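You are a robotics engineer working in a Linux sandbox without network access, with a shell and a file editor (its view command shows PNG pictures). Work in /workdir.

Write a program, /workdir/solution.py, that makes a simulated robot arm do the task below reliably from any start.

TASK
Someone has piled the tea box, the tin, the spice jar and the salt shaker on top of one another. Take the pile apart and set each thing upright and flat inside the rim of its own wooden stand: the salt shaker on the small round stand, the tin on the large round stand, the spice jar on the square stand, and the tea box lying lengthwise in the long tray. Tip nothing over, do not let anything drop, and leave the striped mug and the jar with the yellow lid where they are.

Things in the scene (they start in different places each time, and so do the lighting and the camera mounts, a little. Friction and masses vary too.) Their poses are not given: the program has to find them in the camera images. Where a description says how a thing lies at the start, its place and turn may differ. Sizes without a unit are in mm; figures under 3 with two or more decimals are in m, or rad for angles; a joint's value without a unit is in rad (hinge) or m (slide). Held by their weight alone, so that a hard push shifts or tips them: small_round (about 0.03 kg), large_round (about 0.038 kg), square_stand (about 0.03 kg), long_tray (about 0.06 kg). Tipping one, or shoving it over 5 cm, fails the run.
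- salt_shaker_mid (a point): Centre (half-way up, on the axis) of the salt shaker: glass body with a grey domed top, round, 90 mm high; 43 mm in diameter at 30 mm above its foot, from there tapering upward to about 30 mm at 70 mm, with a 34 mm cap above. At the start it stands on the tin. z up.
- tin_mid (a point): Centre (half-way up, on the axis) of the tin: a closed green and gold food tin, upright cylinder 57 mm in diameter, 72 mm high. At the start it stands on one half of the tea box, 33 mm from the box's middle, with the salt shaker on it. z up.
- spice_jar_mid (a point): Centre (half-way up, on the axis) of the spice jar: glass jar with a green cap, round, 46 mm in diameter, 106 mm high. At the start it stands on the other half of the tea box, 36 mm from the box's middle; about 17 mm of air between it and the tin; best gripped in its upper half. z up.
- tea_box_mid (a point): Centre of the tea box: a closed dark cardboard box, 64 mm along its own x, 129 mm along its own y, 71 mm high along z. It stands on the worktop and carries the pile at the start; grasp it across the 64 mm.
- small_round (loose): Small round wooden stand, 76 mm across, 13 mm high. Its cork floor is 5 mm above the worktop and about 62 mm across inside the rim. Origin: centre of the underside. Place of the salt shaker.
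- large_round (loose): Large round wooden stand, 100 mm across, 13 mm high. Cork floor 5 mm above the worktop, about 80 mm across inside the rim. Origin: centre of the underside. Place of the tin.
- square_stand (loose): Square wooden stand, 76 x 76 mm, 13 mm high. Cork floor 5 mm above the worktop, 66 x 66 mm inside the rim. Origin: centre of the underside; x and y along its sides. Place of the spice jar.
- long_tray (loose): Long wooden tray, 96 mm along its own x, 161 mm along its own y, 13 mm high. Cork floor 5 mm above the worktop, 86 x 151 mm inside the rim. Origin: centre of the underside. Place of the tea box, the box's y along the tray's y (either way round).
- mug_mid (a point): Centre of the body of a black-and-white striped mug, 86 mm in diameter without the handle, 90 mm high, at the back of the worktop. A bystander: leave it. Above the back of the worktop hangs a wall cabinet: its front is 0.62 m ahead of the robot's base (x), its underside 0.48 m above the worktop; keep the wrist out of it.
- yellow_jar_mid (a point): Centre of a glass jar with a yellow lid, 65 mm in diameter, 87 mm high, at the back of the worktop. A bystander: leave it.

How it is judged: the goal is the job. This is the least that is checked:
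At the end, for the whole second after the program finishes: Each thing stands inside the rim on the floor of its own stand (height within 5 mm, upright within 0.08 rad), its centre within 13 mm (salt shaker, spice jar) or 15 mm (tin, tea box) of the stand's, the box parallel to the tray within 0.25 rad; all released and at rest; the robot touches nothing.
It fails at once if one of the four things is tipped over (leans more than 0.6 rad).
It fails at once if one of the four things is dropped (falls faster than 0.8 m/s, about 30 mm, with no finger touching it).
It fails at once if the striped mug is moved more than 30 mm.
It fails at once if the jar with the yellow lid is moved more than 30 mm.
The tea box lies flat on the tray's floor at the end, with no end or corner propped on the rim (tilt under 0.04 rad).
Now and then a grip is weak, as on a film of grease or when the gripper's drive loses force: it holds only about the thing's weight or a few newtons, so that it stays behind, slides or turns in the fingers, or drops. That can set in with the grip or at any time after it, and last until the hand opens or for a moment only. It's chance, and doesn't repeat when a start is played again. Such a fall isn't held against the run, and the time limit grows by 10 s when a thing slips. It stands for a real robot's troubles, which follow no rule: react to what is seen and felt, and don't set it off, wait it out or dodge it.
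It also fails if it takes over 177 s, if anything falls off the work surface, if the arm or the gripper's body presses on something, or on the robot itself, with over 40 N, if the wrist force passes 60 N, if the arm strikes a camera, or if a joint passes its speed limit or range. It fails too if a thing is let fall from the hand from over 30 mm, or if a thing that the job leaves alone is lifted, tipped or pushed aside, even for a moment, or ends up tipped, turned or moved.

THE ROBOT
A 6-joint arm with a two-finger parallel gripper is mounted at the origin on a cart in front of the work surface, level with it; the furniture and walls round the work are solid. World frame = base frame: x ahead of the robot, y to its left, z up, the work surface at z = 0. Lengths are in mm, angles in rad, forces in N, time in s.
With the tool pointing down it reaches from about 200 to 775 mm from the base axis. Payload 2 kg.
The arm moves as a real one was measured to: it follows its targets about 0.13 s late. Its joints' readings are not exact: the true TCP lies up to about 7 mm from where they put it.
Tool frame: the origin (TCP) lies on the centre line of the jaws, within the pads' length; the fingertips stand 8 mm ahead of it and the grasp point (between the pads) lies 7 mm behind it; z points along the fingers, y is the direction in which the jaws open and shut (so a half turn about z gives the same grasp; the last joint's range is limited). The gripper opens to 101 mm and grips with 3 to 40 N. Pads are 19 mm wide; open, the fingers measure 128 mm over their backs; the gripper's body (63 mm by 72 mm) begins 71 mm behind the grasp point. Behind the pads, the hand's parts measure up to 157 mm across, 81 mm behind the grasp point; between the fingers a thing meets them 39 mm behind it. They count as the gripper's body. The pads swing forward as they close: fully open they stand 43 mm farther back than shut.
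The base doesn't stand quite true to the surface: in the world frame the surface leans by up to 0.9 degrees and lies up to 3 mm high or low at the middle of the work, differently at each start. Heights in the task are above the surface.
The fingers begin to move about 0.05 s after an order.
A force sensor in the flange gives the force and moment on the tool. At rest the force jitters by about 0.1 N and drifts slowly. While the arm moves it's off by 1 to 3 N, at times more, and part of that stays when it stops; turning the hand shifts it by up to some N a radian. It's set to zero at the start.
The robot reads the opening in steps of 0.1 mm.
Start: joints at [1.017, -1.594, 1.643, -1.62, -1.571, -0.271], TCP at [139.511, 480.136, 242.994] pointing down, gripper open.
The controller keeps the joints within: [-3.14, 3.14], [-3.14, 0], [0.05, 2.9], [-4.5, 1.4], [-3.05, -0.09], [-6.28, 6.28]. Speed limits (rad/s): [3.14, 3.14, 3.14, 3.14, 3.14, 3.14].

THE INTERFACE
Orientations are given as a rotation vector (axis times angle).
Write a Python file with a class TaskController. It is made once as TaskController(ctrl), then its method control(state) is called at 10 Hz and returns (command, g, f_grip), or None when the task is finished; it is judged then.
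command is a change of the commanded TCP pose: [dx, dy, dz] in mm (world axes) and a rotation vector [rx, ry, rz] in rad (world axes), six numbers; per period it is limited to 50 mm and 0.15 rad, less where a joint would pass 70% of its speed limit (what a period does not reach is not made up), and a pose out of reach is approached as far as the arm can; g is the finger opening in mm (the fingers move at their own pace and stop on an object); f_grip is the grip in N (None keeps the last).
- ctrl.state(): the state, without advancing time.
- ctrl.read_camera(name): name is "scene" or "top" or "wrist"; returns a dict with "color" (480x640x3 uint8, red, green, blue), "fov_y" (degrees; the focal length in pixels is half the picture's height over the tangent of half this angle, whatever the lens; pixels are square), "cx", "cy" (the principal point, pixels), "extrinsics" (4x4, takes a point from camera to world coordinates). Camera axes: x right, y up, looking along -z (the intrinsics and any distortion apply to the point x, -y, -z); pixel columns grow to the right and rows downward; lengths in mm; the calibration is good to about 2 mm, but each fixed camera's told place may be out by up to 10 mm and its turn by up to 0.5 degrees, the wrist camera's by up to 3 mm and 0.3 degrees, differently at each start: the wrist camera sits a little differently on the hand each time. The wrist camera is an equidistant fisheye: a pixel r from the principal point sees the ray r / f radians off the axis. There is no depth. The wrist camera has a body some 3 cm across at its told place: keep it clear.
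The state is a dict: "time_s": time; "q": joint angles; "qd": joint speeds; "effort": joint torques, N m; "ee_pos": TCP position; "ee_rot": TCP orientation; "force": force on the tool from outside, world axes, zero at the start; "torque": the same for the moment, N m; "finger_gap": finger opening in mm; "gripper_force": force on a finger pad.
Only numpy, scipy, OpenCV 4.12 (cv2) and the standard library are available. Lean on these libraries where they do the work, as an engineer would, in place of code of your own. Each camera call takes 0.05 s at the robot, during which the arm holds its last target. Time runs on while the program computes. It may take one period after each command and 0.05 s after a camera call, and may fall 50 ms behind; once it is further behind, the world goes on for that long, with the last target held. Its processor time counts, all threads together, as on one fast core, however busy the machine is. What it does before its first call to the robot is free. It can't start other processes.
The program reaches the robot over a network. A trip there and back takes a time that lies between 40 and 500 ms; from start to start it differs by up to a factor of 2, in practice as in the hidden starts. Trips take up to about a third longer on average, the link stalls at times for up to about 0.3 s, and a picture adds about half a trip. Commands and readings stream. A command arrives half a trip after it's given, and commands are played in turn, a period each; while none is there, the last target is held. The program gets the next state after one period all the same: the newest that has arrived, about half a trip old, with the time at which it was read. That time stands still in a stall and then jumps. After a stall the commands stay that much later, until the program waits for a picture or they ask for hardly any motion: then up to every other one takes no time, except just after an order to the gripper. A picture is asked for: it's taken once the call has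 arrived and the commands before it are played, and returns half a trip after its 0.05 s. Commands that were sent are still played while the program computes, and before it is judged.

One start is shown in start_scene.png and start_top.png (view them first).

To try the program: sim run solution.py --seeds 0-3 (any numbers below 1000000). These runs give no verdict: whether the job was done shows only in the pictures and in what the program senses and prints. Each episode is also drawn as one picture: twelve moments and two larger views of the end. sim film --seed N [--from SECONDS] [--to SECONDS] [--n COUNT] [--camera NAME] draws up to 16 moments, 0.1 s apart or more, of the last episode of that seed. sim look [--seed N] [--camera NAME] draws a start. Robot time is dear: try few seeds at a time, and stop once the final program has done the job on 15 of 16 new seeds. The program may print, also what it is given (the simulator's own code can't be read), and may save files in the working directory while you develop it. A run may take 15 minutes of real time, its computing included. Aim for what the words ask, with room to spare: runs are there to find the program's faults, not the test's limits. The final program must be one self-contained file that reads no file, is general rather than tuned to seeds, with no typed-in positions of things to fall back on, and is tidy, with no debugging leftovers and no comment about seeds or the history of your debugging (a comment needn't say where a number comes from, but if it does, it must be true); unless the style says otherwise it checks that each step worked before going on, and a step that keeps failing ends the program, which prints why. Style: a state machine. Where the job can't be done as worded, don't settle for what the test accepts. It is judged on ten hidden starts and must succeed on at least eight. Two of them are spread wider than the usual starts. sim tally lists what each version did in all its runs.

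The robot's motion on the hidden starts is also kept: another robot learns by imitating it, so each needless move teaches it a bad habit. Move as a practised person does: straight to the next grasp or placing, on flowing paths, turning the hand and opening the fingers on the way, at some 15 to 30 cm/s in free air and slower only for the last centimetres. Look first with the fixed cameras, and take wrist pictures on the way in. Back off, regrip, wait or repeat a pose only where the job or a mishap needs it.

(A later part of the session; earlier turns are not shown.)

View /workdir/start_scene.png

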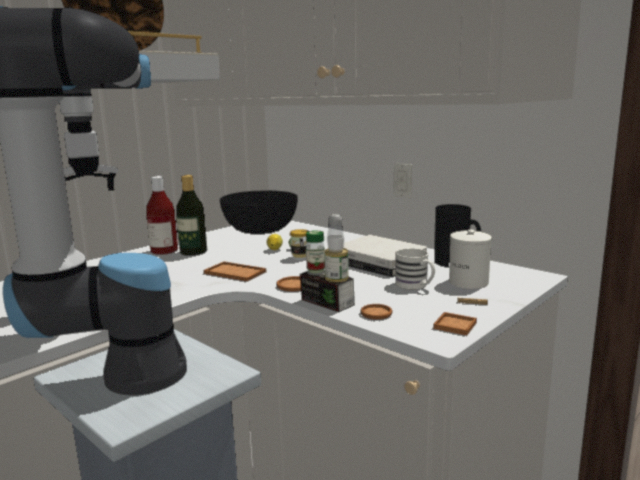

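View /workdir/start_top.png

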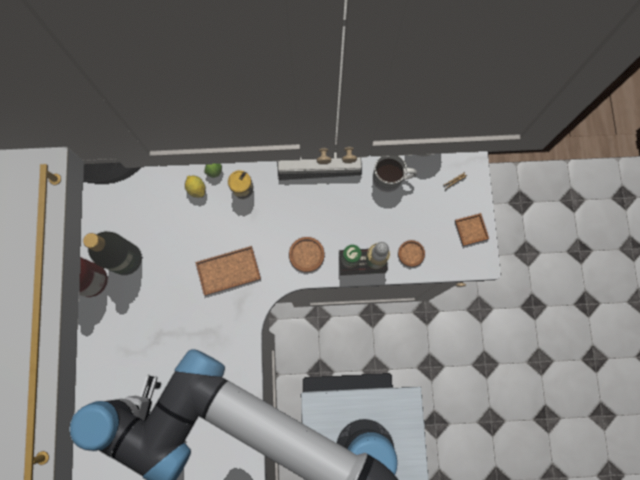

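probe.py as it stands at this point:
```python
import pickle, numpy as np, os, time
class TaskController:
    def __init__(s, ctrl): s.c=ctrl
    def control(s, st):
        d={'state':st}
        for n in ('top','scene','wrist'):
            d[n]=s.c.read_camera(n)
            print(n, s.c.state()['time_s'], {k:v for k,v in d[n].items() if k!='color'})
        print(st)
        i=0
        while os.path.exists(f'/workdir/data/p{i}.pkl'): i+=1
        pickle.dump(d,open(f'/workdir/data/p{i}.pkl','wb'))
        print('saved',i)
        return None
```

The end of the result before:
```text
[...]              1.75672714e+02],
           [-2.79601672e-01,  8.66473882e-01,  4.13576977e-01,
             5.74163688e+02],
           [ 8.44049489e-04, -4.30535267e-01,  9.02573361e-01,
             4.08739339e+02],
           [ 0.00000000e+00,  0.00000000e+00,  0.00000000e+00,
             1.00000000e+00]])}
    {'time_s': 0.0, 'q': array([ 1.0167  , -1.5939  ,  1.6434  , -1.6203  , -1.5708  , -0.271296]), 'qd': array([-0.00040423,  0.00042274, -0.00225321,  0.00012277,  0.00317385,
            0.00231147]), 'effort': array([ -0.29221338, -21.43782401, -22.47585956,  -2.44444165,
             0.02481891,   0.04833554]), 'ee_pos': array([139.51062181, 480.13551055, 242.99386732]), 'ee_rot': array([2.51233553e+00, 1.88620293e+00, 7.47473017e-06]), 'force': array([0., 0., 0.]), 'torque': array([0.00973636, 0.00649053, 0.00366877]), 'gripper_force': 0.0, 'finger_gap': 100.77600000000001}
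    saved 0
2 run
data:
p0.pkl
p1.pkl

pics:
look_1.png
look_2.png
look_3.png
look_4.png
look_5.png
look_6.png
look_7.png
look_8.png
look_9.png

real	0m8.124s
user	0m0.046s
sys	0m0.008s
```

```bash
cd /workdir; python3 -c "
import pickle,numpy as np,cv2
from scipy.spatial.transform import Rotation as R
np.set_printoptions(precision=4,suppress=True)
for i in (0,1):
    d=pickle.load(open(f'data/p{i}.pkl','rb'))
    T=np.eye(4);T[:3,:3]=R.from_rotvec(d['state']['ee_rot']).as_matrix();T[:3,3]=d['state']['ee_pos']
    print(T);print(np.linalg.inv(T)@d['wrist']['extrinsics'])
d=pickle.load(open('data/p1.pkl','rb'))
a=d['top']['color'][130:330,130:530,::-1]
b=d['scene']['color'][170:370,150:550,::-1]
cv2.imwrite('a.png',cv2.resize(np.vstack([a,b]),None,fx=3.5,fy=3.5,interpolation=cv2.INTER_CUBIC))
"; for s in 4 5 6 7 8 9 10 11 12 13 14 15; do sim look --seed $s --camera top >/dev/null; done; python3 -c "
import cv2,numpy as np
I=[cv2.imread(f'pics/look_{i}.png')[110:350,60:560] for i in range(10,22)]
cv2.imwrite('b.png',np.vstack([np.hstack(I[i*3:i*3+3]) for i in range(4)]))
"
```

View /workdir/a.png

View /workdir/b.png

```text
[[  0.279    0.9603   0.     139.5106]
 [  0.9603  -0.279    0.     480.1355]
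 [  0.       0.      -1.     242.9939]
 [  0.       0.       0.       1.    ]]
[[  -0.0006    0.9026    0.4305  100.3845]
 [   1.        0.0009   -0.0005    8.4882]
 [  -0.0008    0.4305   -0.9026 -165.7452]
 [   0.        0.        0.        1.    ]]
[[  0.279    0.9603   0.     139.5106]
 [  0.9603  -0.279    0.     480.1355]
 [  0.       0.      -1.     242.9939]
 [  0.       0.       0.       1.    ]]
[[  -0.0006    0.9026    0.4305  100.3844]
 [   1.        0.0009   -0.0005    8.4884]
 [  -0.0008    0.4305   -0.9026 -165.7446]
 [   0.        0.        0.        1.    ]]
```

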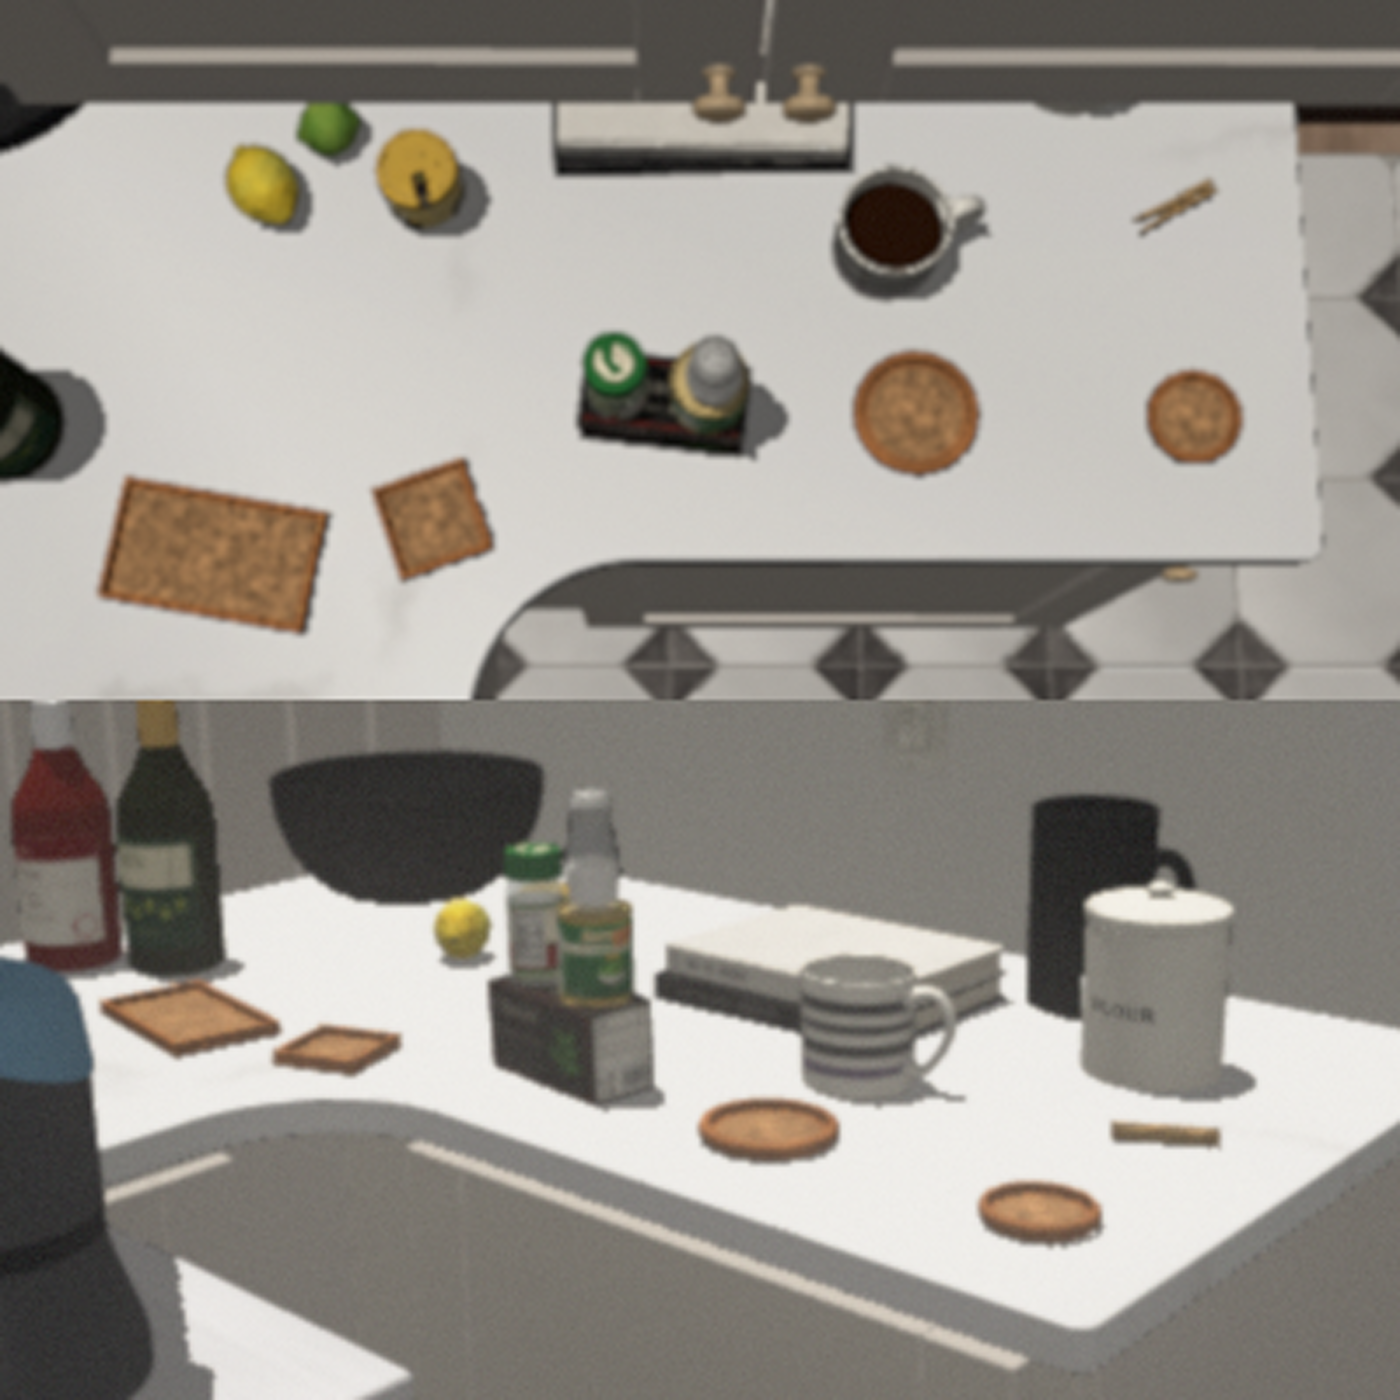

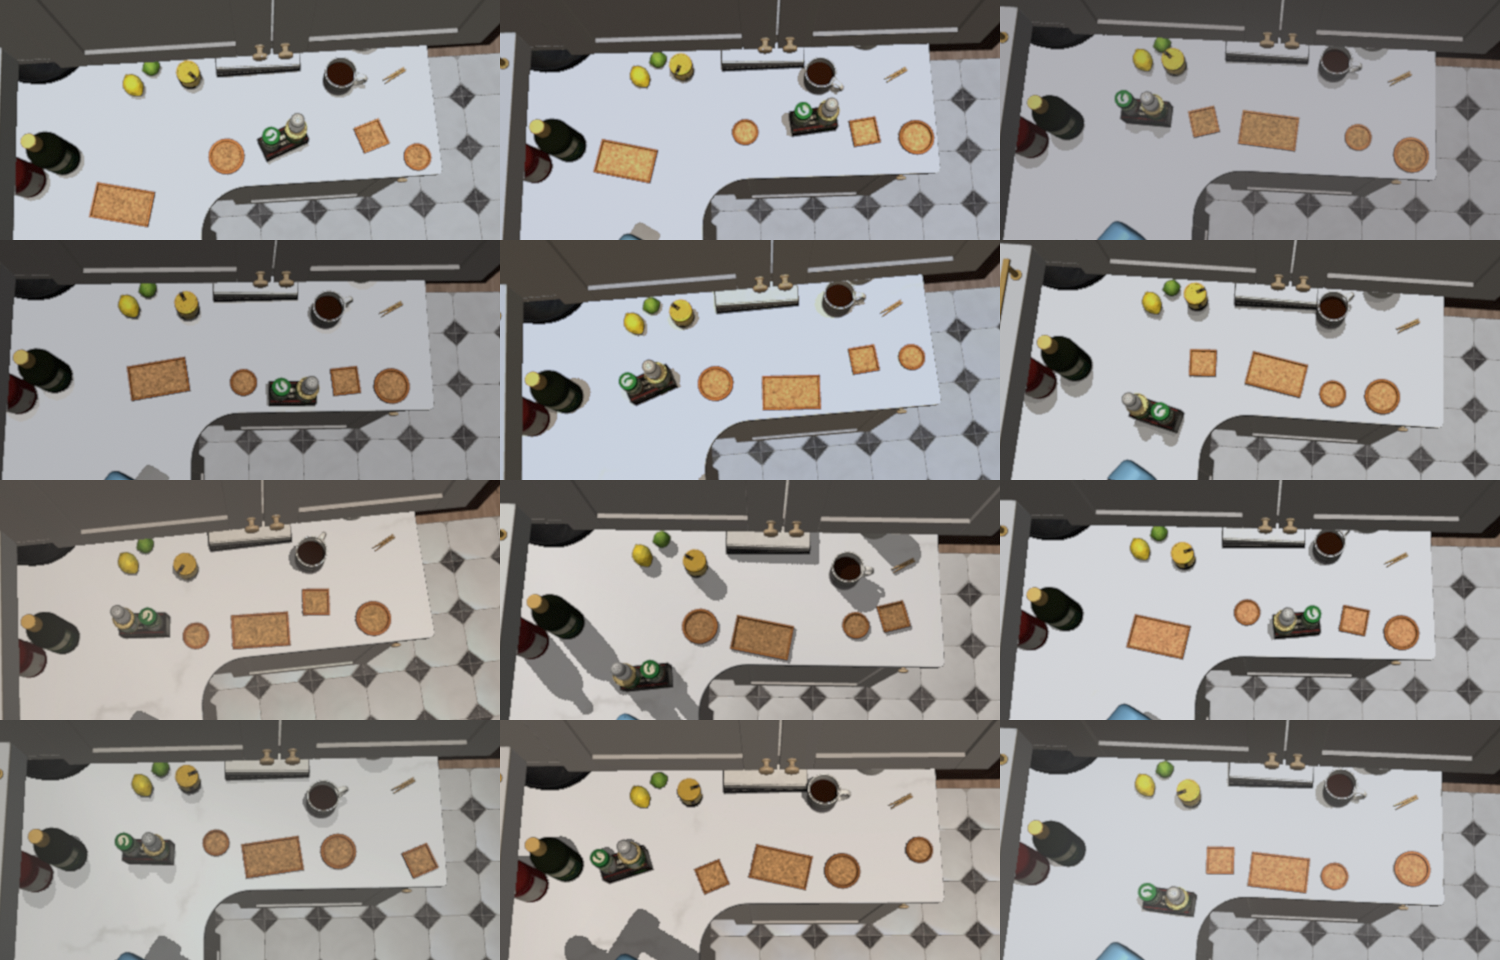

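```bash
cd /workdir; rm data/*; cat > probe.py <<'E'
import pickle, numpy as np, hashlib
class TaskController:
    def __init__(s, ctrl): s.c=ctrl
    def control(s, st):
        d={'state':st}
        for n in ('top','scene'):
            d[n]=s.c.read_camera(n)
        h=hashlib.md5(d['top']['extrinsics'].tobytes()).hexdigest()[:6]
        pickle.dump(d,open(f'/workdir/data/p_{h}.pkl','wb'))
        print('saved',h,s.c.state()['time_s'])
        return None
E
sim run probe.py --seeds 0-31 > probe.log; python3 - <<'E'
import re,os
t=open('probe.log').read()
for s,h,tt in re.findall(r'seed (\d+):.*?saved (\w+) ([\d.]+)',t,re.S):
    os.rename(f'data/p_{h}.pkl',f'data/s{s}.pkl'); print(s,h,tt,end=' | ')
E
cat > rect.py <<'E'
import pickle,numpy as np,cv2
def proj(c,P):
    E=np.linalg.inv(c['extrinsics']);p=P@E[:3,:3].T+E[:3,3];f=240/np.tan(np.radians(c['fov_y']/2))
    return np.stack([c['cx']+f*p[...,0]/-p[...,2],c['cy']+f*p[...,1]/p[...,2]],-1)
ims=[]
for s in range(32):
    c=pickle.load(open(f'data/s{s}.pkl','rb'))['top']
    X,Y=np.meshgrid(np.arange(750,200,-2.5),np.arange(700,-450,-2.5),indexing='ij')
    uv=proj(c,np.stack([X,Y,0*X],-1)).astype(np.float32)
    im=cv2.remap(c['color'],uv[...,0],uv[...,1],cv2.INTER_LINEAR)[...,::-1].copy()
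    for x in range(300,701,100): cv2.line(im,(0,int((750-x)/2.5)),(460,int((750-x)/2.5)),(255,0,0) if x!=500 else (0,0,255),1)
    for y in range(-400,601,200): cv2.line(im,(int((700-y)/2.5),200),(int((700-y)/2.5),220),(255,0,0) if y else (0,0,255),1)
    cv2.putText(im,str(s),(5,20),0,0.7,(0,255,255),2)
    ims.append(im)
cv2.imwrite('a.png',np.vstack([np.hstack(ims[i*4:i*4+4]) for i in range(8)]))
E
python3 rect.py
```

View /workdir/a.png

```text
0 756bac 0.4 | 1 074304 0.3417 | 2 0a0a9a 0.3917 | 3 0fd01b 0.3167 | 4 6c4c9d 0.375 | 5 6bf8ae 0.5083 | 6 321ede 0.2833 | 7 29e838 0.4417 | 8 bdd59e 0.475 | 9 bacc2d 0.3167 | 10 7132fc 0.4167 | 11 8de9d0 0.35 | 12 f44f93 0.3333 | 13 70e25e 0.3167 | 14 742356 0.3833 | 15 cde3db 0.3083 | 16 9a20f4 0.4667 | 17 4d8101 0.2917 | 18 edd79a 0.3 | 19 70306f 0.4833 | 20 5e02f9 0.3333 | 21 6fa33a 0.4 | 22 19bce0 0.425 | 23 0af42c 0.4167 | 24 ece0e3 0.3167 | 25 d28c62 0.4083 | 26 7f5fb3 0.4 | 27 268f2e 0.3417 | 28 6ac9a6 0.4333 | 29 6f373a 0.3083 | 30 cb594f 0.3667 | 31 7a1039 0.3833 |
```

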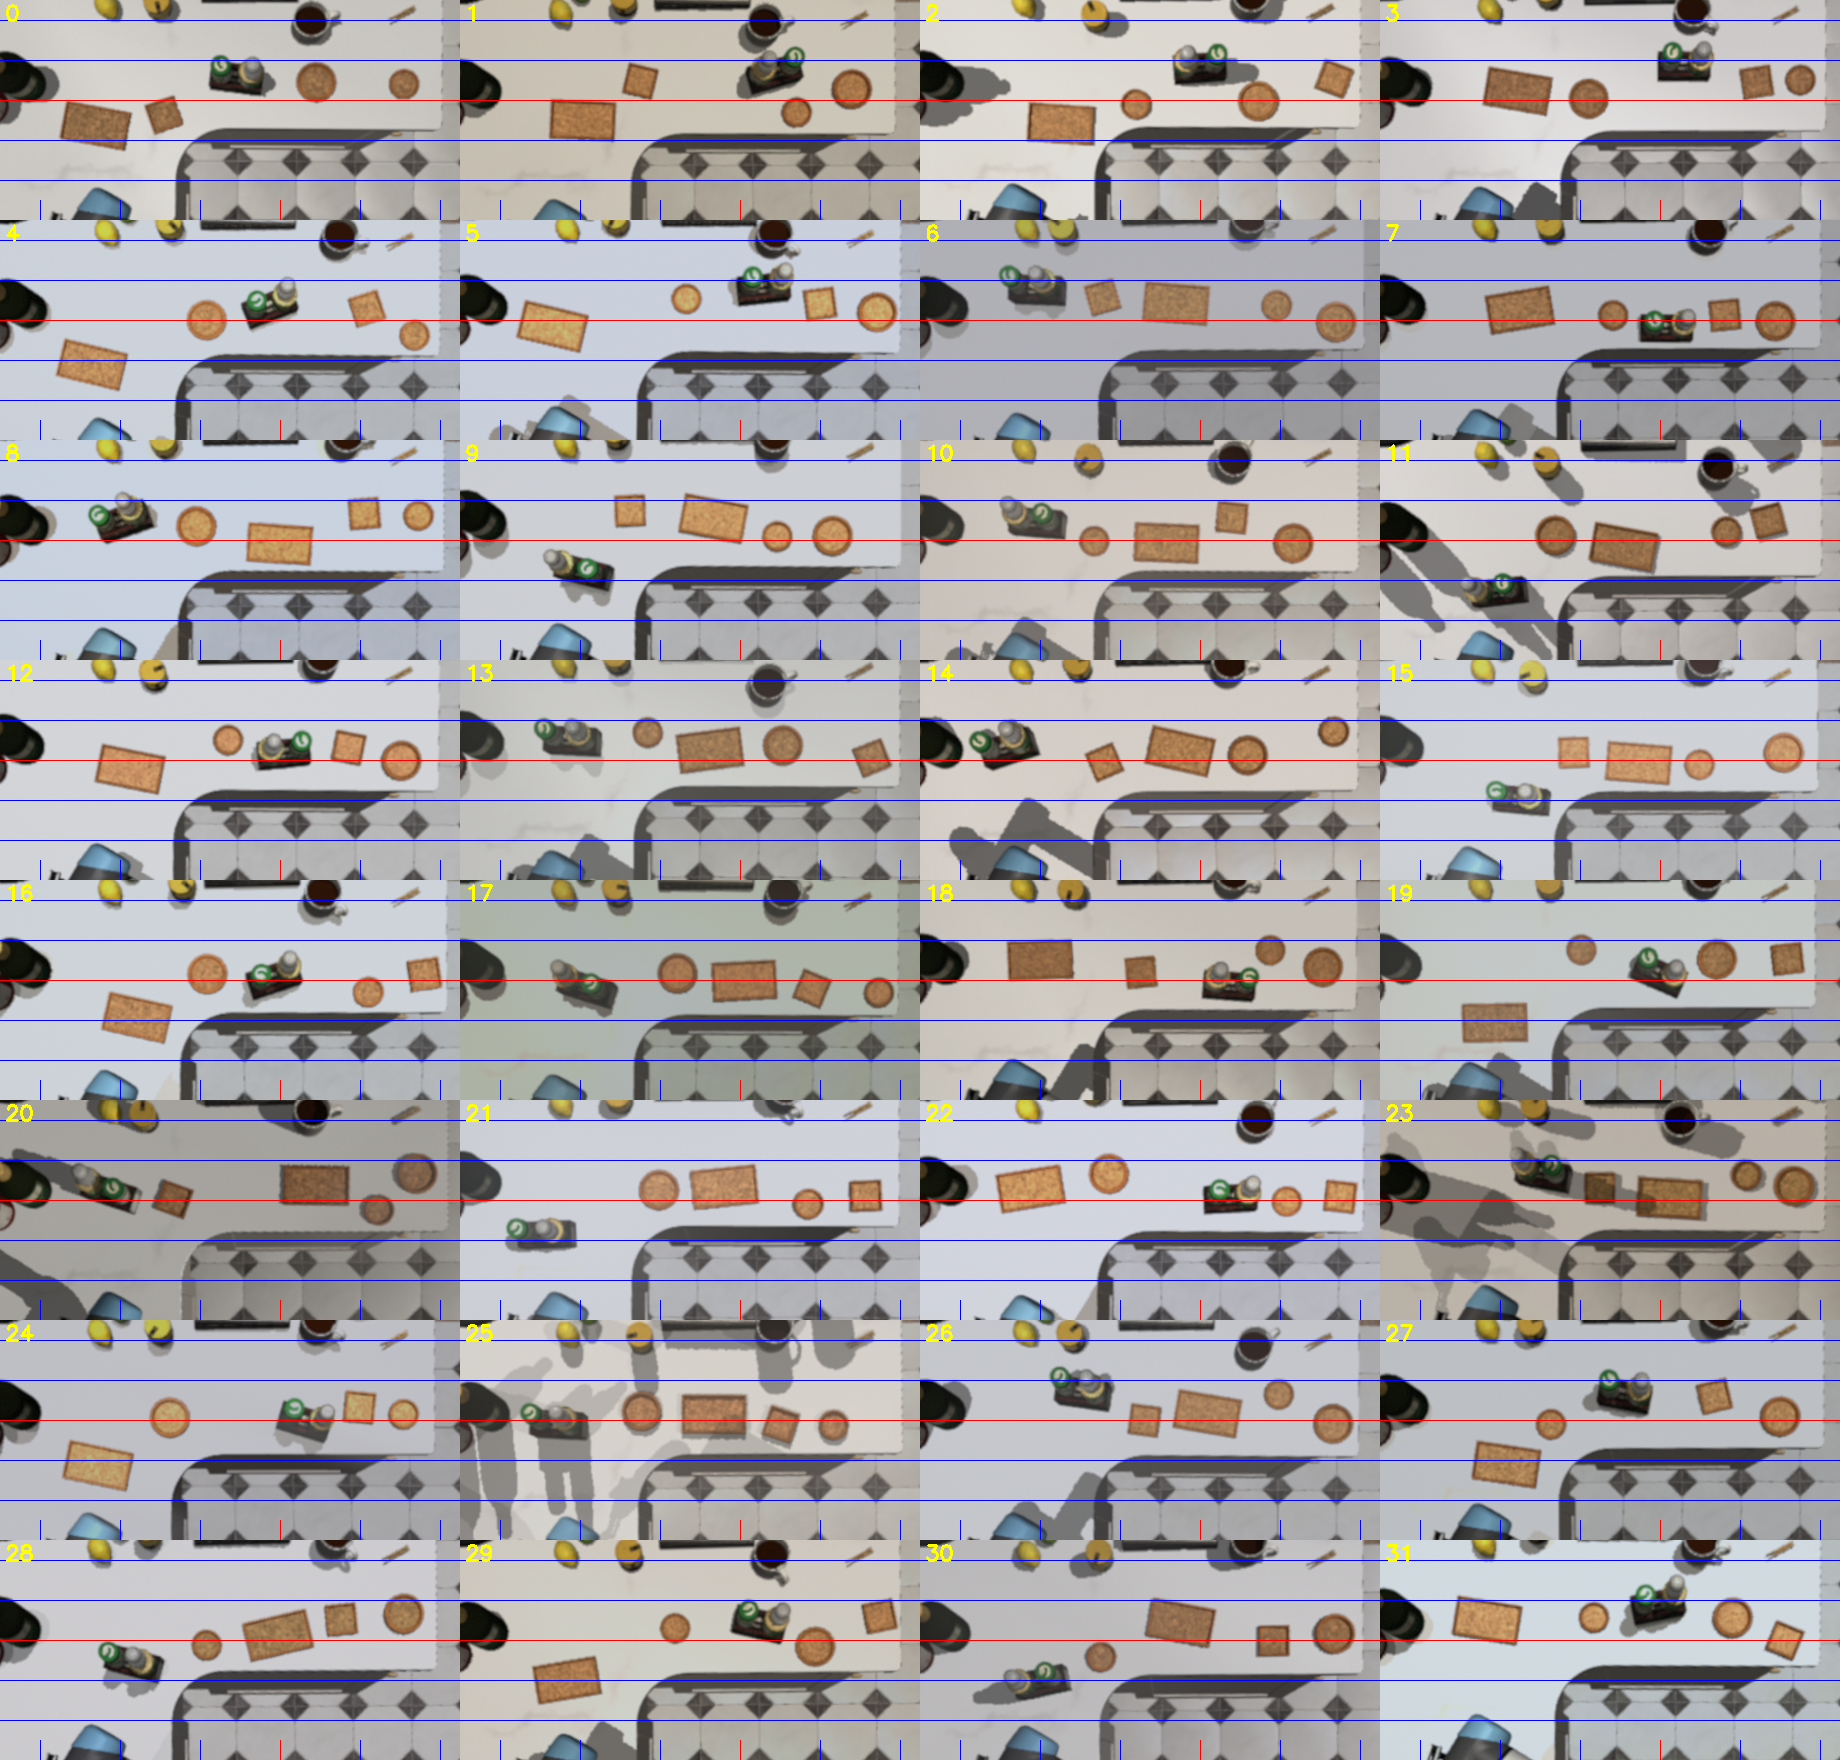

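```bash
cd /workdir; cat > geo.py <<'E'
import pickle,numpy as np,cv2
np.set_printoptions(precision=1,suppress=True)
def ray(c,uv):
    f=240/np.tan(np.radians(c['fov_y']/2));E=c['extrinsics']
    d=E[:3,:3]@np.array([(uv[0]-c['cx'])/f,-(uv[1]-c['cy'])/f,-1]);return E[:3,3],d/np.linalg.norm(d)
def tri(rs):
    A=sum(np.eye(3)-np.outer(d,d) for o,d in rs);b=sum((np.eye(3)-np.outer(d,d))@o for o,d in rs);p=np.linalg.solve(A,b)
    return p,[round(float(np.linalg.norm(np.cross(p-o,d))),1) for o,d in rs]
d=pickle.load(open('data/s0.pkl','rb'))
for n,a,b in [('knobL',(335,160),(332,62)),('knobR',(361,160),(346,61)),('bottle top',(98,231),(195,169)),('mug',(385,194),(394,247)),('corner',(507,288),(458,349)),('cap',(305,233),(302,213)),('salt',(334,231),(318,197))]:
    print(n,tri([ray(d['top'],a),ray(d['scene'],b)]))
for uv in [(165,170),(166,243),(199,244)]:
  o,r=ray(d['scene'],uv);print([o+r*(y-o[1])/r[1] for y in (550,600,650,700)])
cv2.imwrite('a.png',cv2.resize(d['scene']['color'][0:300,0:400,::-1],None,fx=3.5,fy=3.5,interpolation=cv2.INTER_CUBIC))
E
python3 geo.py
```

View /workdir/a.png

```text
knobL (array([606.2,  70.3, 565.7]), [4.4, 4.4])
knobR (array([605.4,  22.3, 564.9]), [3.6, 3.6])
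bottle top (array([538.8, 620.3, 273.1]), [2.2, 2.2])
mug (array([674.7, -68.9,  92.8]), [2.6, 2.6])
corner (array([ 430.8, -401.3,   -0.9]), [0.2, 0.2])
cap (array([549.7, 141.9, 182.4]), [1.6, 1.6])
salt (array([542.1,  71.3, 234.4]), [1.0, 1.0])
[array([392.2, 550. , 292.7]), array([421.2, 600. , 285.9]), array([450.1, 650. , 279.1]), array([479.1, 700. , 272.3])]
[array([368.2, 550. ,  74.1]), array([396.4, 600. ,  59.7]), array([424.5, 650. ,  45.3]), array([452.6, 700. ,  30.9])]
[array([483.4, 550. ,  44.8]), array([515.5, 600. ,  29.4]), array([547.7, 650. ,  13.9]), array([579.8, 700. ,  -1.5])]
```

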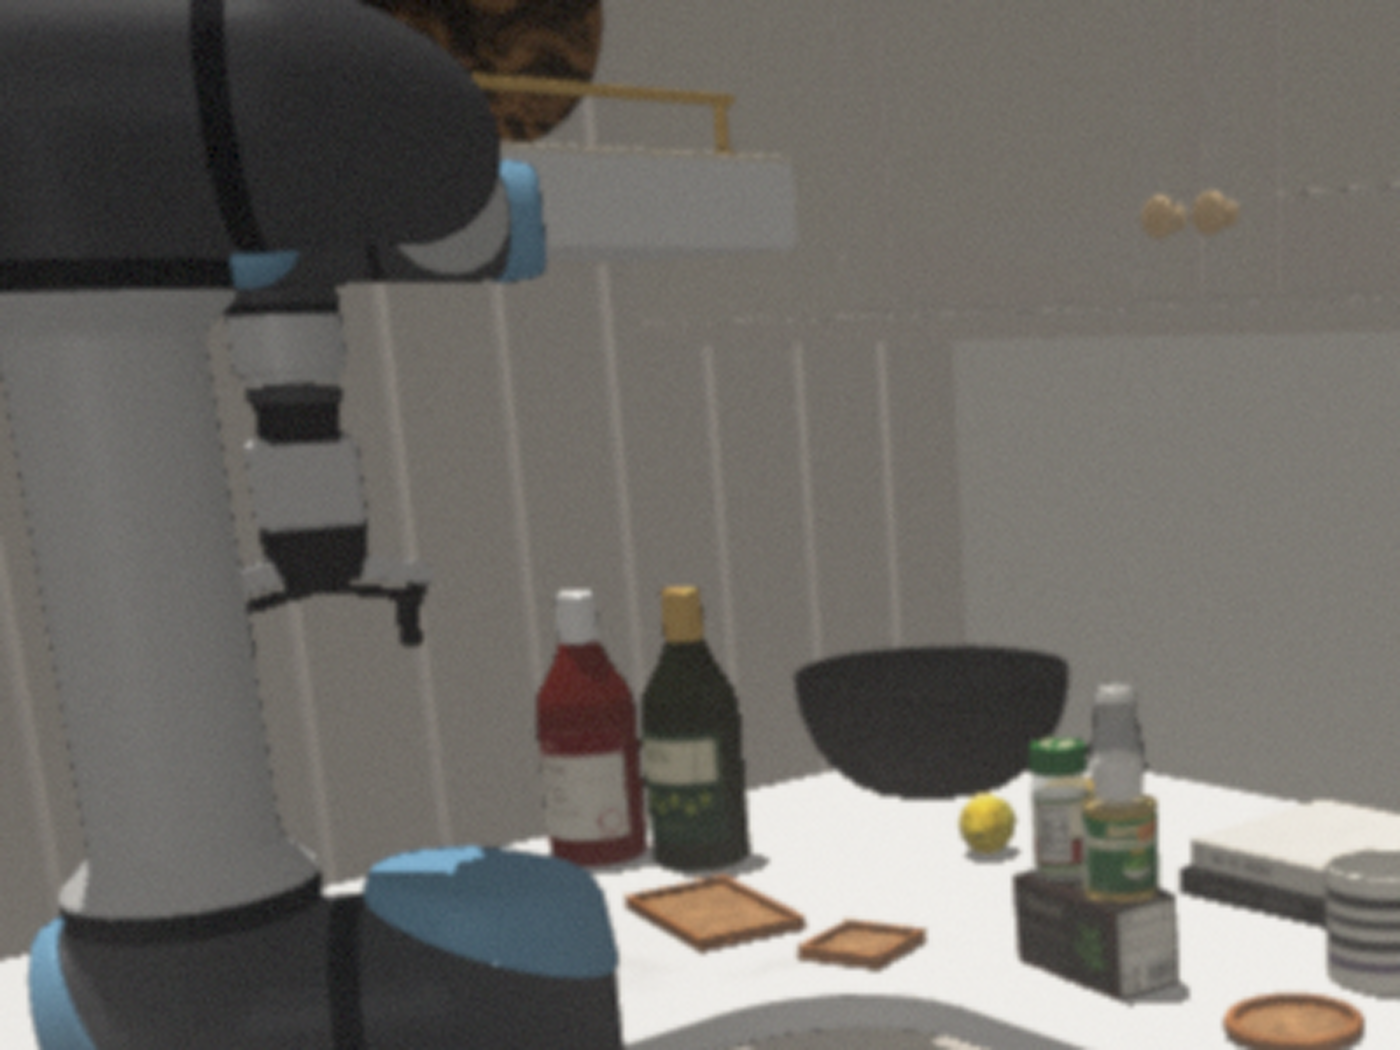

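```bash
cd /workdir; cat > t1.py <<'E'
import pickle,numpy as np,cv2
def proj(c,P):
    E=np.linalg.inv(c['extrinsics']);p=P@E[:3,:3].T+E[:3,3];f=240/np.tan(np.radians(c['fov_y']/2))
    return np.stack([c['cx']+f*p[...,0]/-p[...,2],c['cy']+f*p[...,1]/p[...,2]],-1)
rows=[]
for s in (0,6,11,17,20,23,24,25):
    c=pickle.load(open(f'data/s{s}.pkl','rb'))['top']
    X,Y=np.meshgrid(np.arange(780,280,-2.5),np.arange(650,-450,-2.5),indexing='ij')
    uv=proj(c,np.stack([X,Y,0*X],-1)).astype(np.float32)
    im=cv2.remap(c['color'],uv[...,0],uv[...,1],cv2.INTER_LINEAR).astype(np.float32)
    p=im.reshape(-1,3); b=p.sum(1); w=np.median(p[b>np.percentile(b,60)],0); print(s,w)
    n=im/w
    r,g,bl=n[...,0],n[...,1],n[...,2]; S=r+g+bl+0.15
    orange=np.minimum(r-bl,3*(r-g))/S
    green=(g-np.maximum(r,bl))/S
    gold=(np.minimum(r,g)-bl)/S
    f=lambda a,k: cv2.cvtColor(np.clip(a*k*255,0,255).astype(np.uint8),cv2.COLOR_GRAY2BGR)
    rows.append(np.hstack([np.clip(n*220,0,255).astype(np.uint8)[...,::-1],f(orange,3),f(green,5),f(gold,5)]))
cv2.imwrite('a.png',np.vstack(rows))
E
python3 t1.py
```

View /workdir/a.png

```text
0 [208. 206. 201.]
6 [176. 176. 181.]
11 [211. 207. 203.]
17 [174. 181. 172.]
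20 [165. 163. 158.]
23 [185. 177. 166.]
24 [191. 192. 197.]
25 [213. 209. 202.]
```

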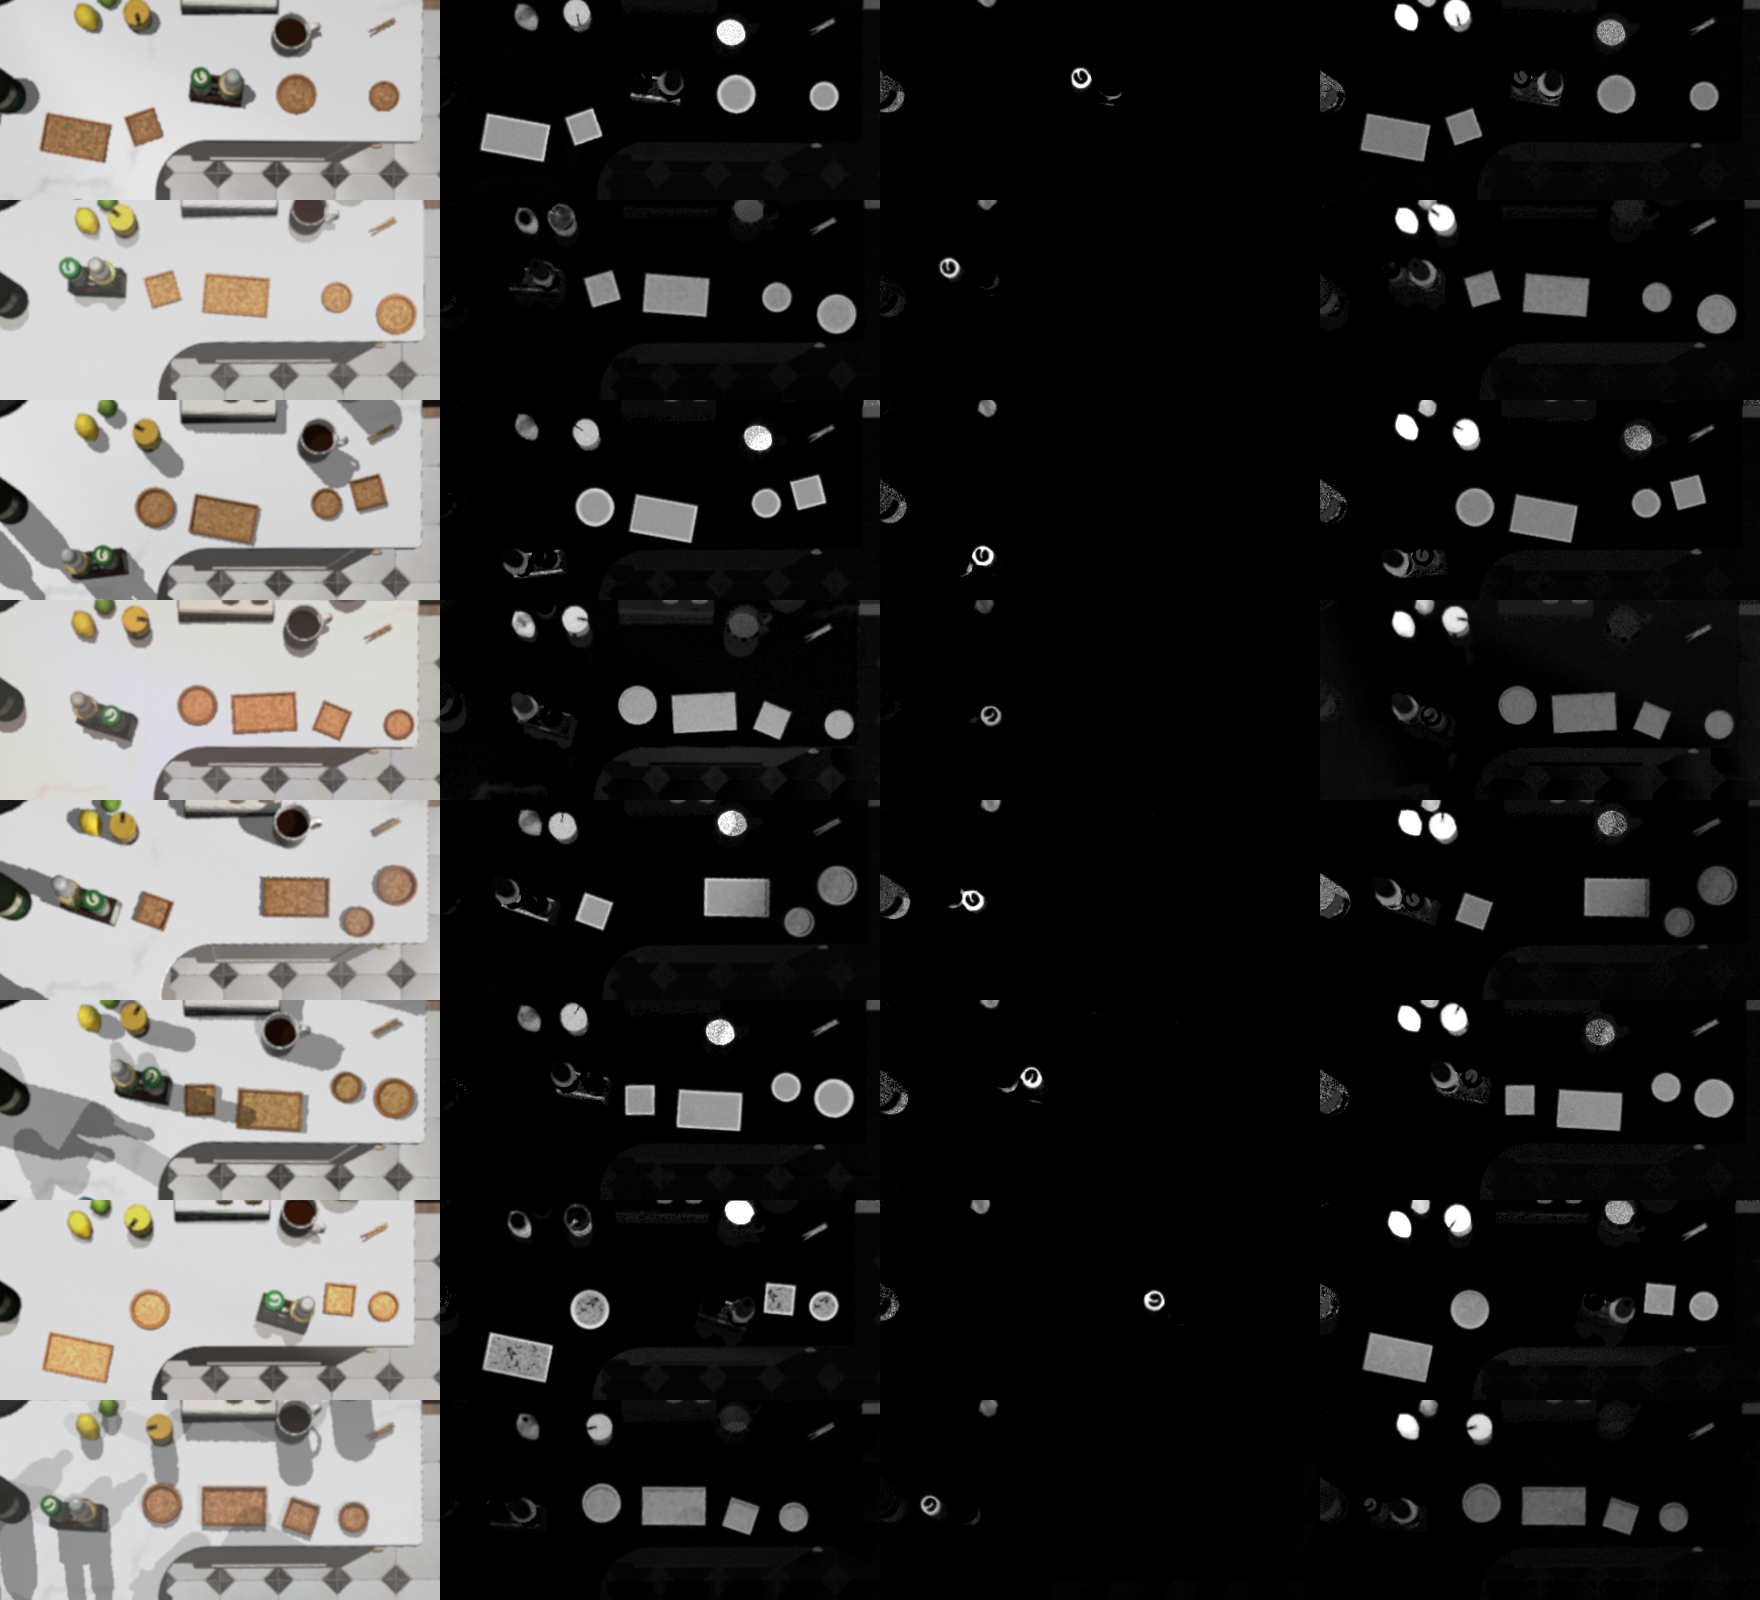

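```bash
cd /workdir; cat > vis0.py <<'E'
import numpy as np,cv2
from scipy.optimize import linear_sum_assignment
class Pic:
    def __init__(s,c,fish=False):
        s.rgb=c['color'];s.E=np.asarray(c['extrinsics']);s.f=240/np.tan(np.radians(c['fov_y']/2));s.c=np.array([c['cx'],c['cy']]);s.fish=fish
        s.R=s.E[:3,:3]*[1,-1,-1];s.o=s.E[:3,3]
    def proj(s,P):
        p=(P-s.o)@s.R
        if s.fish:
            r=np.hypot(p[...,0],p[...,1])+1e-9;k=np.arctan2(r,p[...,2])/r
        else:k=1/p[...,2]
        return s.c+s.f*p[...,:2]*k[...,None]
    def plan(s,x0,x1,y0,y1,z,step):
        X,Y=np.meshgrid(np.arange(x0,x1,step),np.arange(y0,y1,step))
        uv=s.proj(np.stack([X,Y,0*X+z],-1)).astype(np.float32)
        return cv2.remap(s.rgb,uv[...,0],uv[...,1],cv2.INTER_LINEAR).astype(np.float32)
def feats(n):
    r,g,b=n[...,0],n[...,1],n[...,2];S=r+g+b+0.15
    return dict(warm=(r-b)/S,red=(r-g)/S,green=(g-np.maximum(r,b))/S,gold=(np.minimum(r,g)-b)/S,val=(r+g+b)/3)
ST={'small':(76,76,.785),'large':(100,100,.785),'square':(76,76,1),'tray':(161,96,1)}
def survey(pic):
    x0,x1,y0,y1,st=200,780,-520,660,2.5
    im=pic.plan(x0,x1,y0,y1,8,st);p=im.reshape(-1,3)[::7];b=p.sum(1);w=np.median(p[b>np.percentile(b,60)],0)
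    F=feats(cv2.GaussianBlur(im/w,(3,3),0))
    m=((F['warm']>0.075)&(F['red']>0.15*F['warm'])&(F['val']>0.12)).astype(np.uint8)
    m=cv2.morphologyEx(cv2.morphologyEx(m,cv2.MORPH_CLOSE,np.ones((3,3))),cv2.MORPH_OPEN,np.ones((5,5)))
    B=[]
    for c in cv2.findContours(m,cv2.RETR_EXTERNAL,cv2.CHAIN_APPROX_NONE)[0]:
        a=cv2.contourArea(c)
        if a*st*st<1800: continue
        (u,v),(l,h),ang=cv2.minAreaRect(c)
        if l<h:l,h,ang=h,l,ang+90
        k=np.zeros_like(m);cv2.drawContours(k,[c],0,1,-1);k=k>0
        B.append((x0+u*st,y0+v*st,np.radians(ang),l*st,h*st,a/(l*h),F['red'][k].mean()/F['warm'][k].mean(),F['val'][k].mean()))
    B=np.array(B);ref=B[np.argmin(abs(B[:,3]-161)+abs(B[:,4]-96))]
    C=np.array([abs(B[:,3]-l)/10+abs(B[:,4]-h)/10+abs(B[:,5]-f)/.1+abs(B[:,6]-ref[6])/.1+abs(np.log(B[:,7]/ref[7]))/.4 for l,h,f in ST.values()])
    i,j=linear_sum_assignment(C)
    out={n:B[j[k],:3] for k,n in enumerate(ST)}
    dbg=(C[i,j].round(1),np.delete(C,j,1).min().round(1) if len(B)>4 else None)
    # cap
    G=np.clip(feats(pic.plan(x0,x1,y0,y1,177,2)/w)['green'],0,0.1).astype(np.float32)
    r=np.hypot(*np.mgrid[-17:18,-17:18])*2
    ring=((r>16)&(r<23));outer=(r>27)&(r<34)
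    K=(ring/ring.sum()-outer/outer.sum()-0.5*(r<13)/(r<13).sum()).astype(np.float32)
    S=cv2.filter2D(G,-1,K);best=None;sc=[]
    for _ in range(3):
        _,mx,_,(u,v)=cv2.minMaxLoc(S);cv2.circle(S,(u,v),20,-1,-1)
        jar=np.array([x0+2*u,y0+2*v]);th=np.radians(np.arange(0,360,3));U=np.stack([np.cos(th),np.sin(th)],-1);V=U[:,::-1]*[-1,1]
        def samp(a,b,z):
            P=jar+U[:,None]*a[None,:,None]+V[:,None]*b[None,:,None]
            uv=pic.proj(np.concatenate([P,np.full(P.shape[:2]+(1,),z)],-1)).astype(np.float32)
            return feats(cv2.remap(pic.rgb,uv[...,0],uv[...,1],cv2.INTER_LINEAR)/w)
        ph=np.linspace(0,2*np.pi,24,endpoint=False)
        gold=np.clip(samp(69+25*np.cos(ph),25*np.sin(ph),143)['gold'],0,.1).mean(1)*10
        a=np.tile(np.linspace(-22,94,12),2);b=np.repeat([-27,27],12)
        dark=np.clip((.8-samp(a,b,71)['val'])/.4,0,1).mean(1)
        s=gold+dark;k=np.argmax(s);tot=mx*10+s[k];sc.append(np.round([mx*10,gold[k],dark[k]],2))
        if best is None or tot>best[0]:best=(tot,jar,th[k])
    out['jar']=best[1];out['th']=best[2];out['tin']=best[1]+69*np.array([np.cos(best[2]),np.sin(best[2])])
    return out,(dbg,sc)
if __name__=='__main__':
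    import pickle,time
    np.set_printoptions(precision=2,suppress=True,linewidth=200)
    for s in range(32):
        t=time.time();o,d=survey(Pic(pickle.load(open(f'data/s{s}.pkl','rb'))['top']))
        print(s,f'{time.time()-t:.2f}','jar',o['jar'],'tin',o['tin'].round(),round(np.degrees(o['th'])),'x',[int(o[n][0]) for n in ST],'tray',int(o['tray'][1]),int(np.degrees(o['tray'][2])),*d[0],*d[1][:2])
E
python3 vis0.py
```

```text
0 0.04 jar [548 142] tin [541.  73.] 264 x [540, 545, 462, 436] tray 461 79 [1.8 1.4 1.  0.8] 4.0 [0.75 0.66 0.8 ] [0.17 0.14 0.76]
1 0.04 jar [ 568 -110] tin [547. -44.] 108 x [470, 527, 547, 449] tray 393 87 [1.8 1.5 1.  0.5] 5.8 [0.59 0.62 0.86] [0.13 0.85 0.65]
2 0.04 jar [572 -30] tin [565.  39.] 96 x [488, 497, 552, 440] tray 348 86 [0.9 1.  1.1 0.9] 3.5 [0.73 0.67 0.77] [0.14 0.2  0.74]
3 0.05 jar [574 -18] tin [570. -87.] 267 x [550, 502, 544, 521] tray 356 80 [1.5 1.5 0.8 0.6] 6.4 [0.79 0.68 0.88] [0.15 0.06 0.73]
4 0.04 jar [516  62] tin [537.  -4.] 288 x [462, 500, 528, 388] tray 470 75 [1.  1.4 0.9 0.7] 4.8 [0.69 0.72 0.67] [0.2  0.97 0.67]
5 0.04 jar [564 -20] tin [571. -89.] 276 x [552, 520, 540, 483] tray 468 76 [2.  1.8 1.3 0.7] 4.9 [0.74 0.79 0.8 ] [0.21 0.98 0.66]
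6 0.04 jar [570 434] tin [566. 365.] 267 x [536, 495, 557, 541] tray 61 85 [1.5 1.2 1.  0.6] 9.5 [0.66 0.68 0.73] [0.08 0.16 0.65]
7 0.04 jar [466  22] tin [470. -47.] 273 x [511, 497, 512, 524] tray 350 99 [1.3 1.  0.9 0.7] 4.3 [0.75 0.75 0.78] [0.15 0.94 0.64]
8 0.04 jar [526 416] tin [544. 349.] 285 x [561, 533, 566, 490] tray 2 85 [1.3 1.3 1.2 0.8] 3.8 [0.67 0.85 0.9 ] [0.2  0.98 0.66]
9 0.04 jar [408 354] tin [426. 421.] 75 x [508, 510, 573, 553] tray 67 79 [1.1 1.2 0.8 0.7] 11.9 [0.69 0.68 0.87] [0.21 0.91 0.7 ]
10 0.04 jar [534 362] tin [541. 431.] 84 x [497, 492, 555, 492] tray 84 87 [1.7 1.4 1.  0.7] 3.9 [0.65 0.55 0.78] [0.03 0.28 0.66]
11 0.04 jar [370 362] tin [363. 431.] 96 x [521, 512, 548, 482] tray 92 79 [1.  1.3 1.1 0.6] 3.7 [0.74 0.66 0.9 ] [0.17 0.18 0.75]
12 0.04 jar [508 -36] tin [497.  32.] 99 x [548, 497, 530, 476] tray 374 78 [1.3 1.5 1.  0.5] 4.6 [0.7  0.75 0.77] [0.2  0.92 0.63]
13 0.06 jar [544 446] tin [537. 377.] 264 x [567, 536, 505, 524] tray 75 97 [2.  1.7 1.  0.6] 5.8 [0.59 0.56 0.8 ] [0.05 0.17 0.7 ]
14 0.06 jar [508 502] tin [526. 435.] 285 x [570, 511, 494, 521] tray 50 77 [1.9 1.8 1.1 0.6] 3.5 [0.72 0.7  0.88] [0.21 0.32 0.65]
15 0.05 jar [400 372] tin [389. 304.] 261 x [487, 517, 517, 492] tray 53 85 [1.9 1.5 0.8 0.5] 7.9 [0.65 0.69 0.73] [0.04 0.98 0.15]
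16 0.05 jar [482  54] tin [507. -10.] 291 x [468, 513, 514, 406] tray 357 77 [1.1 1.1 1.4 0.7] 4.8 [0.74 0.77 0.78] [0.19 0.92 0.68]
17 0.05 jar [462 342] tin [487. 406.] 69 x [467, 517, 478, 498] tray -9 93 [1.6 1.3 1.  0.6] 4.2 [0.69 0.54 0.84] [0.03 0.98 0.35]
18 0.04 jar [ 470 -100] tin [481. -32.] 81 x [573, 532, 518, 549] tray 399 92 [1.5 1.2 0.9 0.5] 3.5 [0.69 0.72 0.81] [0.12 0.76 0.65]
19 0.04 jar [518  36] tin [487. -25.] 243 x [575, 551, 552, 393] tray 412 91 [1.5 1.1 1.2 0.4] 3.5 [0.72 0.67 0.78] [0.04 0.12 0.65]
20 0.05 jar [496 386] tin [521. 450.] 69 x [473, 565, 501, 536] tray -88 88 [2.3 1.5 1.  0.6] 3.9 [0.71 0.65 0.89] [0.25 0.12 0.55]
21 0.04 jar [410 510] tin [410. 441.] 270 x [491, 525, 510, 532] tray 39 95 [1.1 1.5 0.9 0.9] 5.3 [0.63 0.62 0.77] [0.05 0.1  0.58]
22 0.06 jar [496 -34] tin [ 500. -103.] 273 x [496, 565, 508, 527] tray 423 99 [1.6 1.2 1.3 0.8] 8.2 [0.72 0.76 0.75] [0.24 0.96 0.69]
23 0.05 jar [546 254] tin [560. 321.] 78 x [561, 533, 530, 504] tray -22 86 [1.1 0.8 1.5 0.7] 3.2 [0.7  0.65 0.92] [0.26 0.16 0.73]
24 0.06 jar [494 -22] tin [480. -89.] 258 x [513, 506, 531, 386] tray 454 78 [1.2 1.3 1.1 0.9] 8.8 [0.7  0.66 0.7 ] [0.16 0.92 0.65]
25 0.06 jar [488 480] tin [477. 412.] 261 x [487, 522, 489, 515] tray 66 90 [2.  1.5 0.9 0.7] 5.0 [0.6  0.47 0.78] [0.08 0.11 0.75]
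26 0.05 jar [566 322] tin [552. 255.] 258 x [563, 490, 498, 515] tray -16 80 [1.2 1.3 1.  0.6] 3.5 [0.61 0.68 0.81] [0.09 0.62 0.66]
27 0.04 jar [558 122] tin [544.  55.] 258 x [488, 508, 558, 389] tray 384 81 [1.6 1.  1.3 0.6] 4.0 [0.71 0.76 0.84] [0.19 0.95 0.64]
28 0.04 jar [440 392] tin [422. 325.] 255 x [487, 565, 551, 511] tray 6 103 [1.4 1.2 1.1 0.7] 6.4 [0.68 0.7  0.8 ] [0.2  0.11 0.63]
29 0.04 jar [538  -6] tin [524. -73.] 258 x [530, 483, 558, 399] tray 432 99 [1.5 1.7 0.9 0.7] 3.7 [0.71 0.67 0.88] [0.21 0.87 0.67]
30 0.04 jar [396 358] tin [378. 425.] 105 x [457, 515, 497, 542] tray 48 79 [1.7 1.5 0.5 0.6] 3.8 [0.68 0.59 0.78] [0.11 0.06 0.64]
31 0.05 jar [566  42] tin [580. -25.] 282 x [556, 555, 498, 548] tray 431 80 [1.  1.2 1.2 0.9] 8.8 [0.71 0.74 0.9 ] [0.17 0.25 0.86]
```

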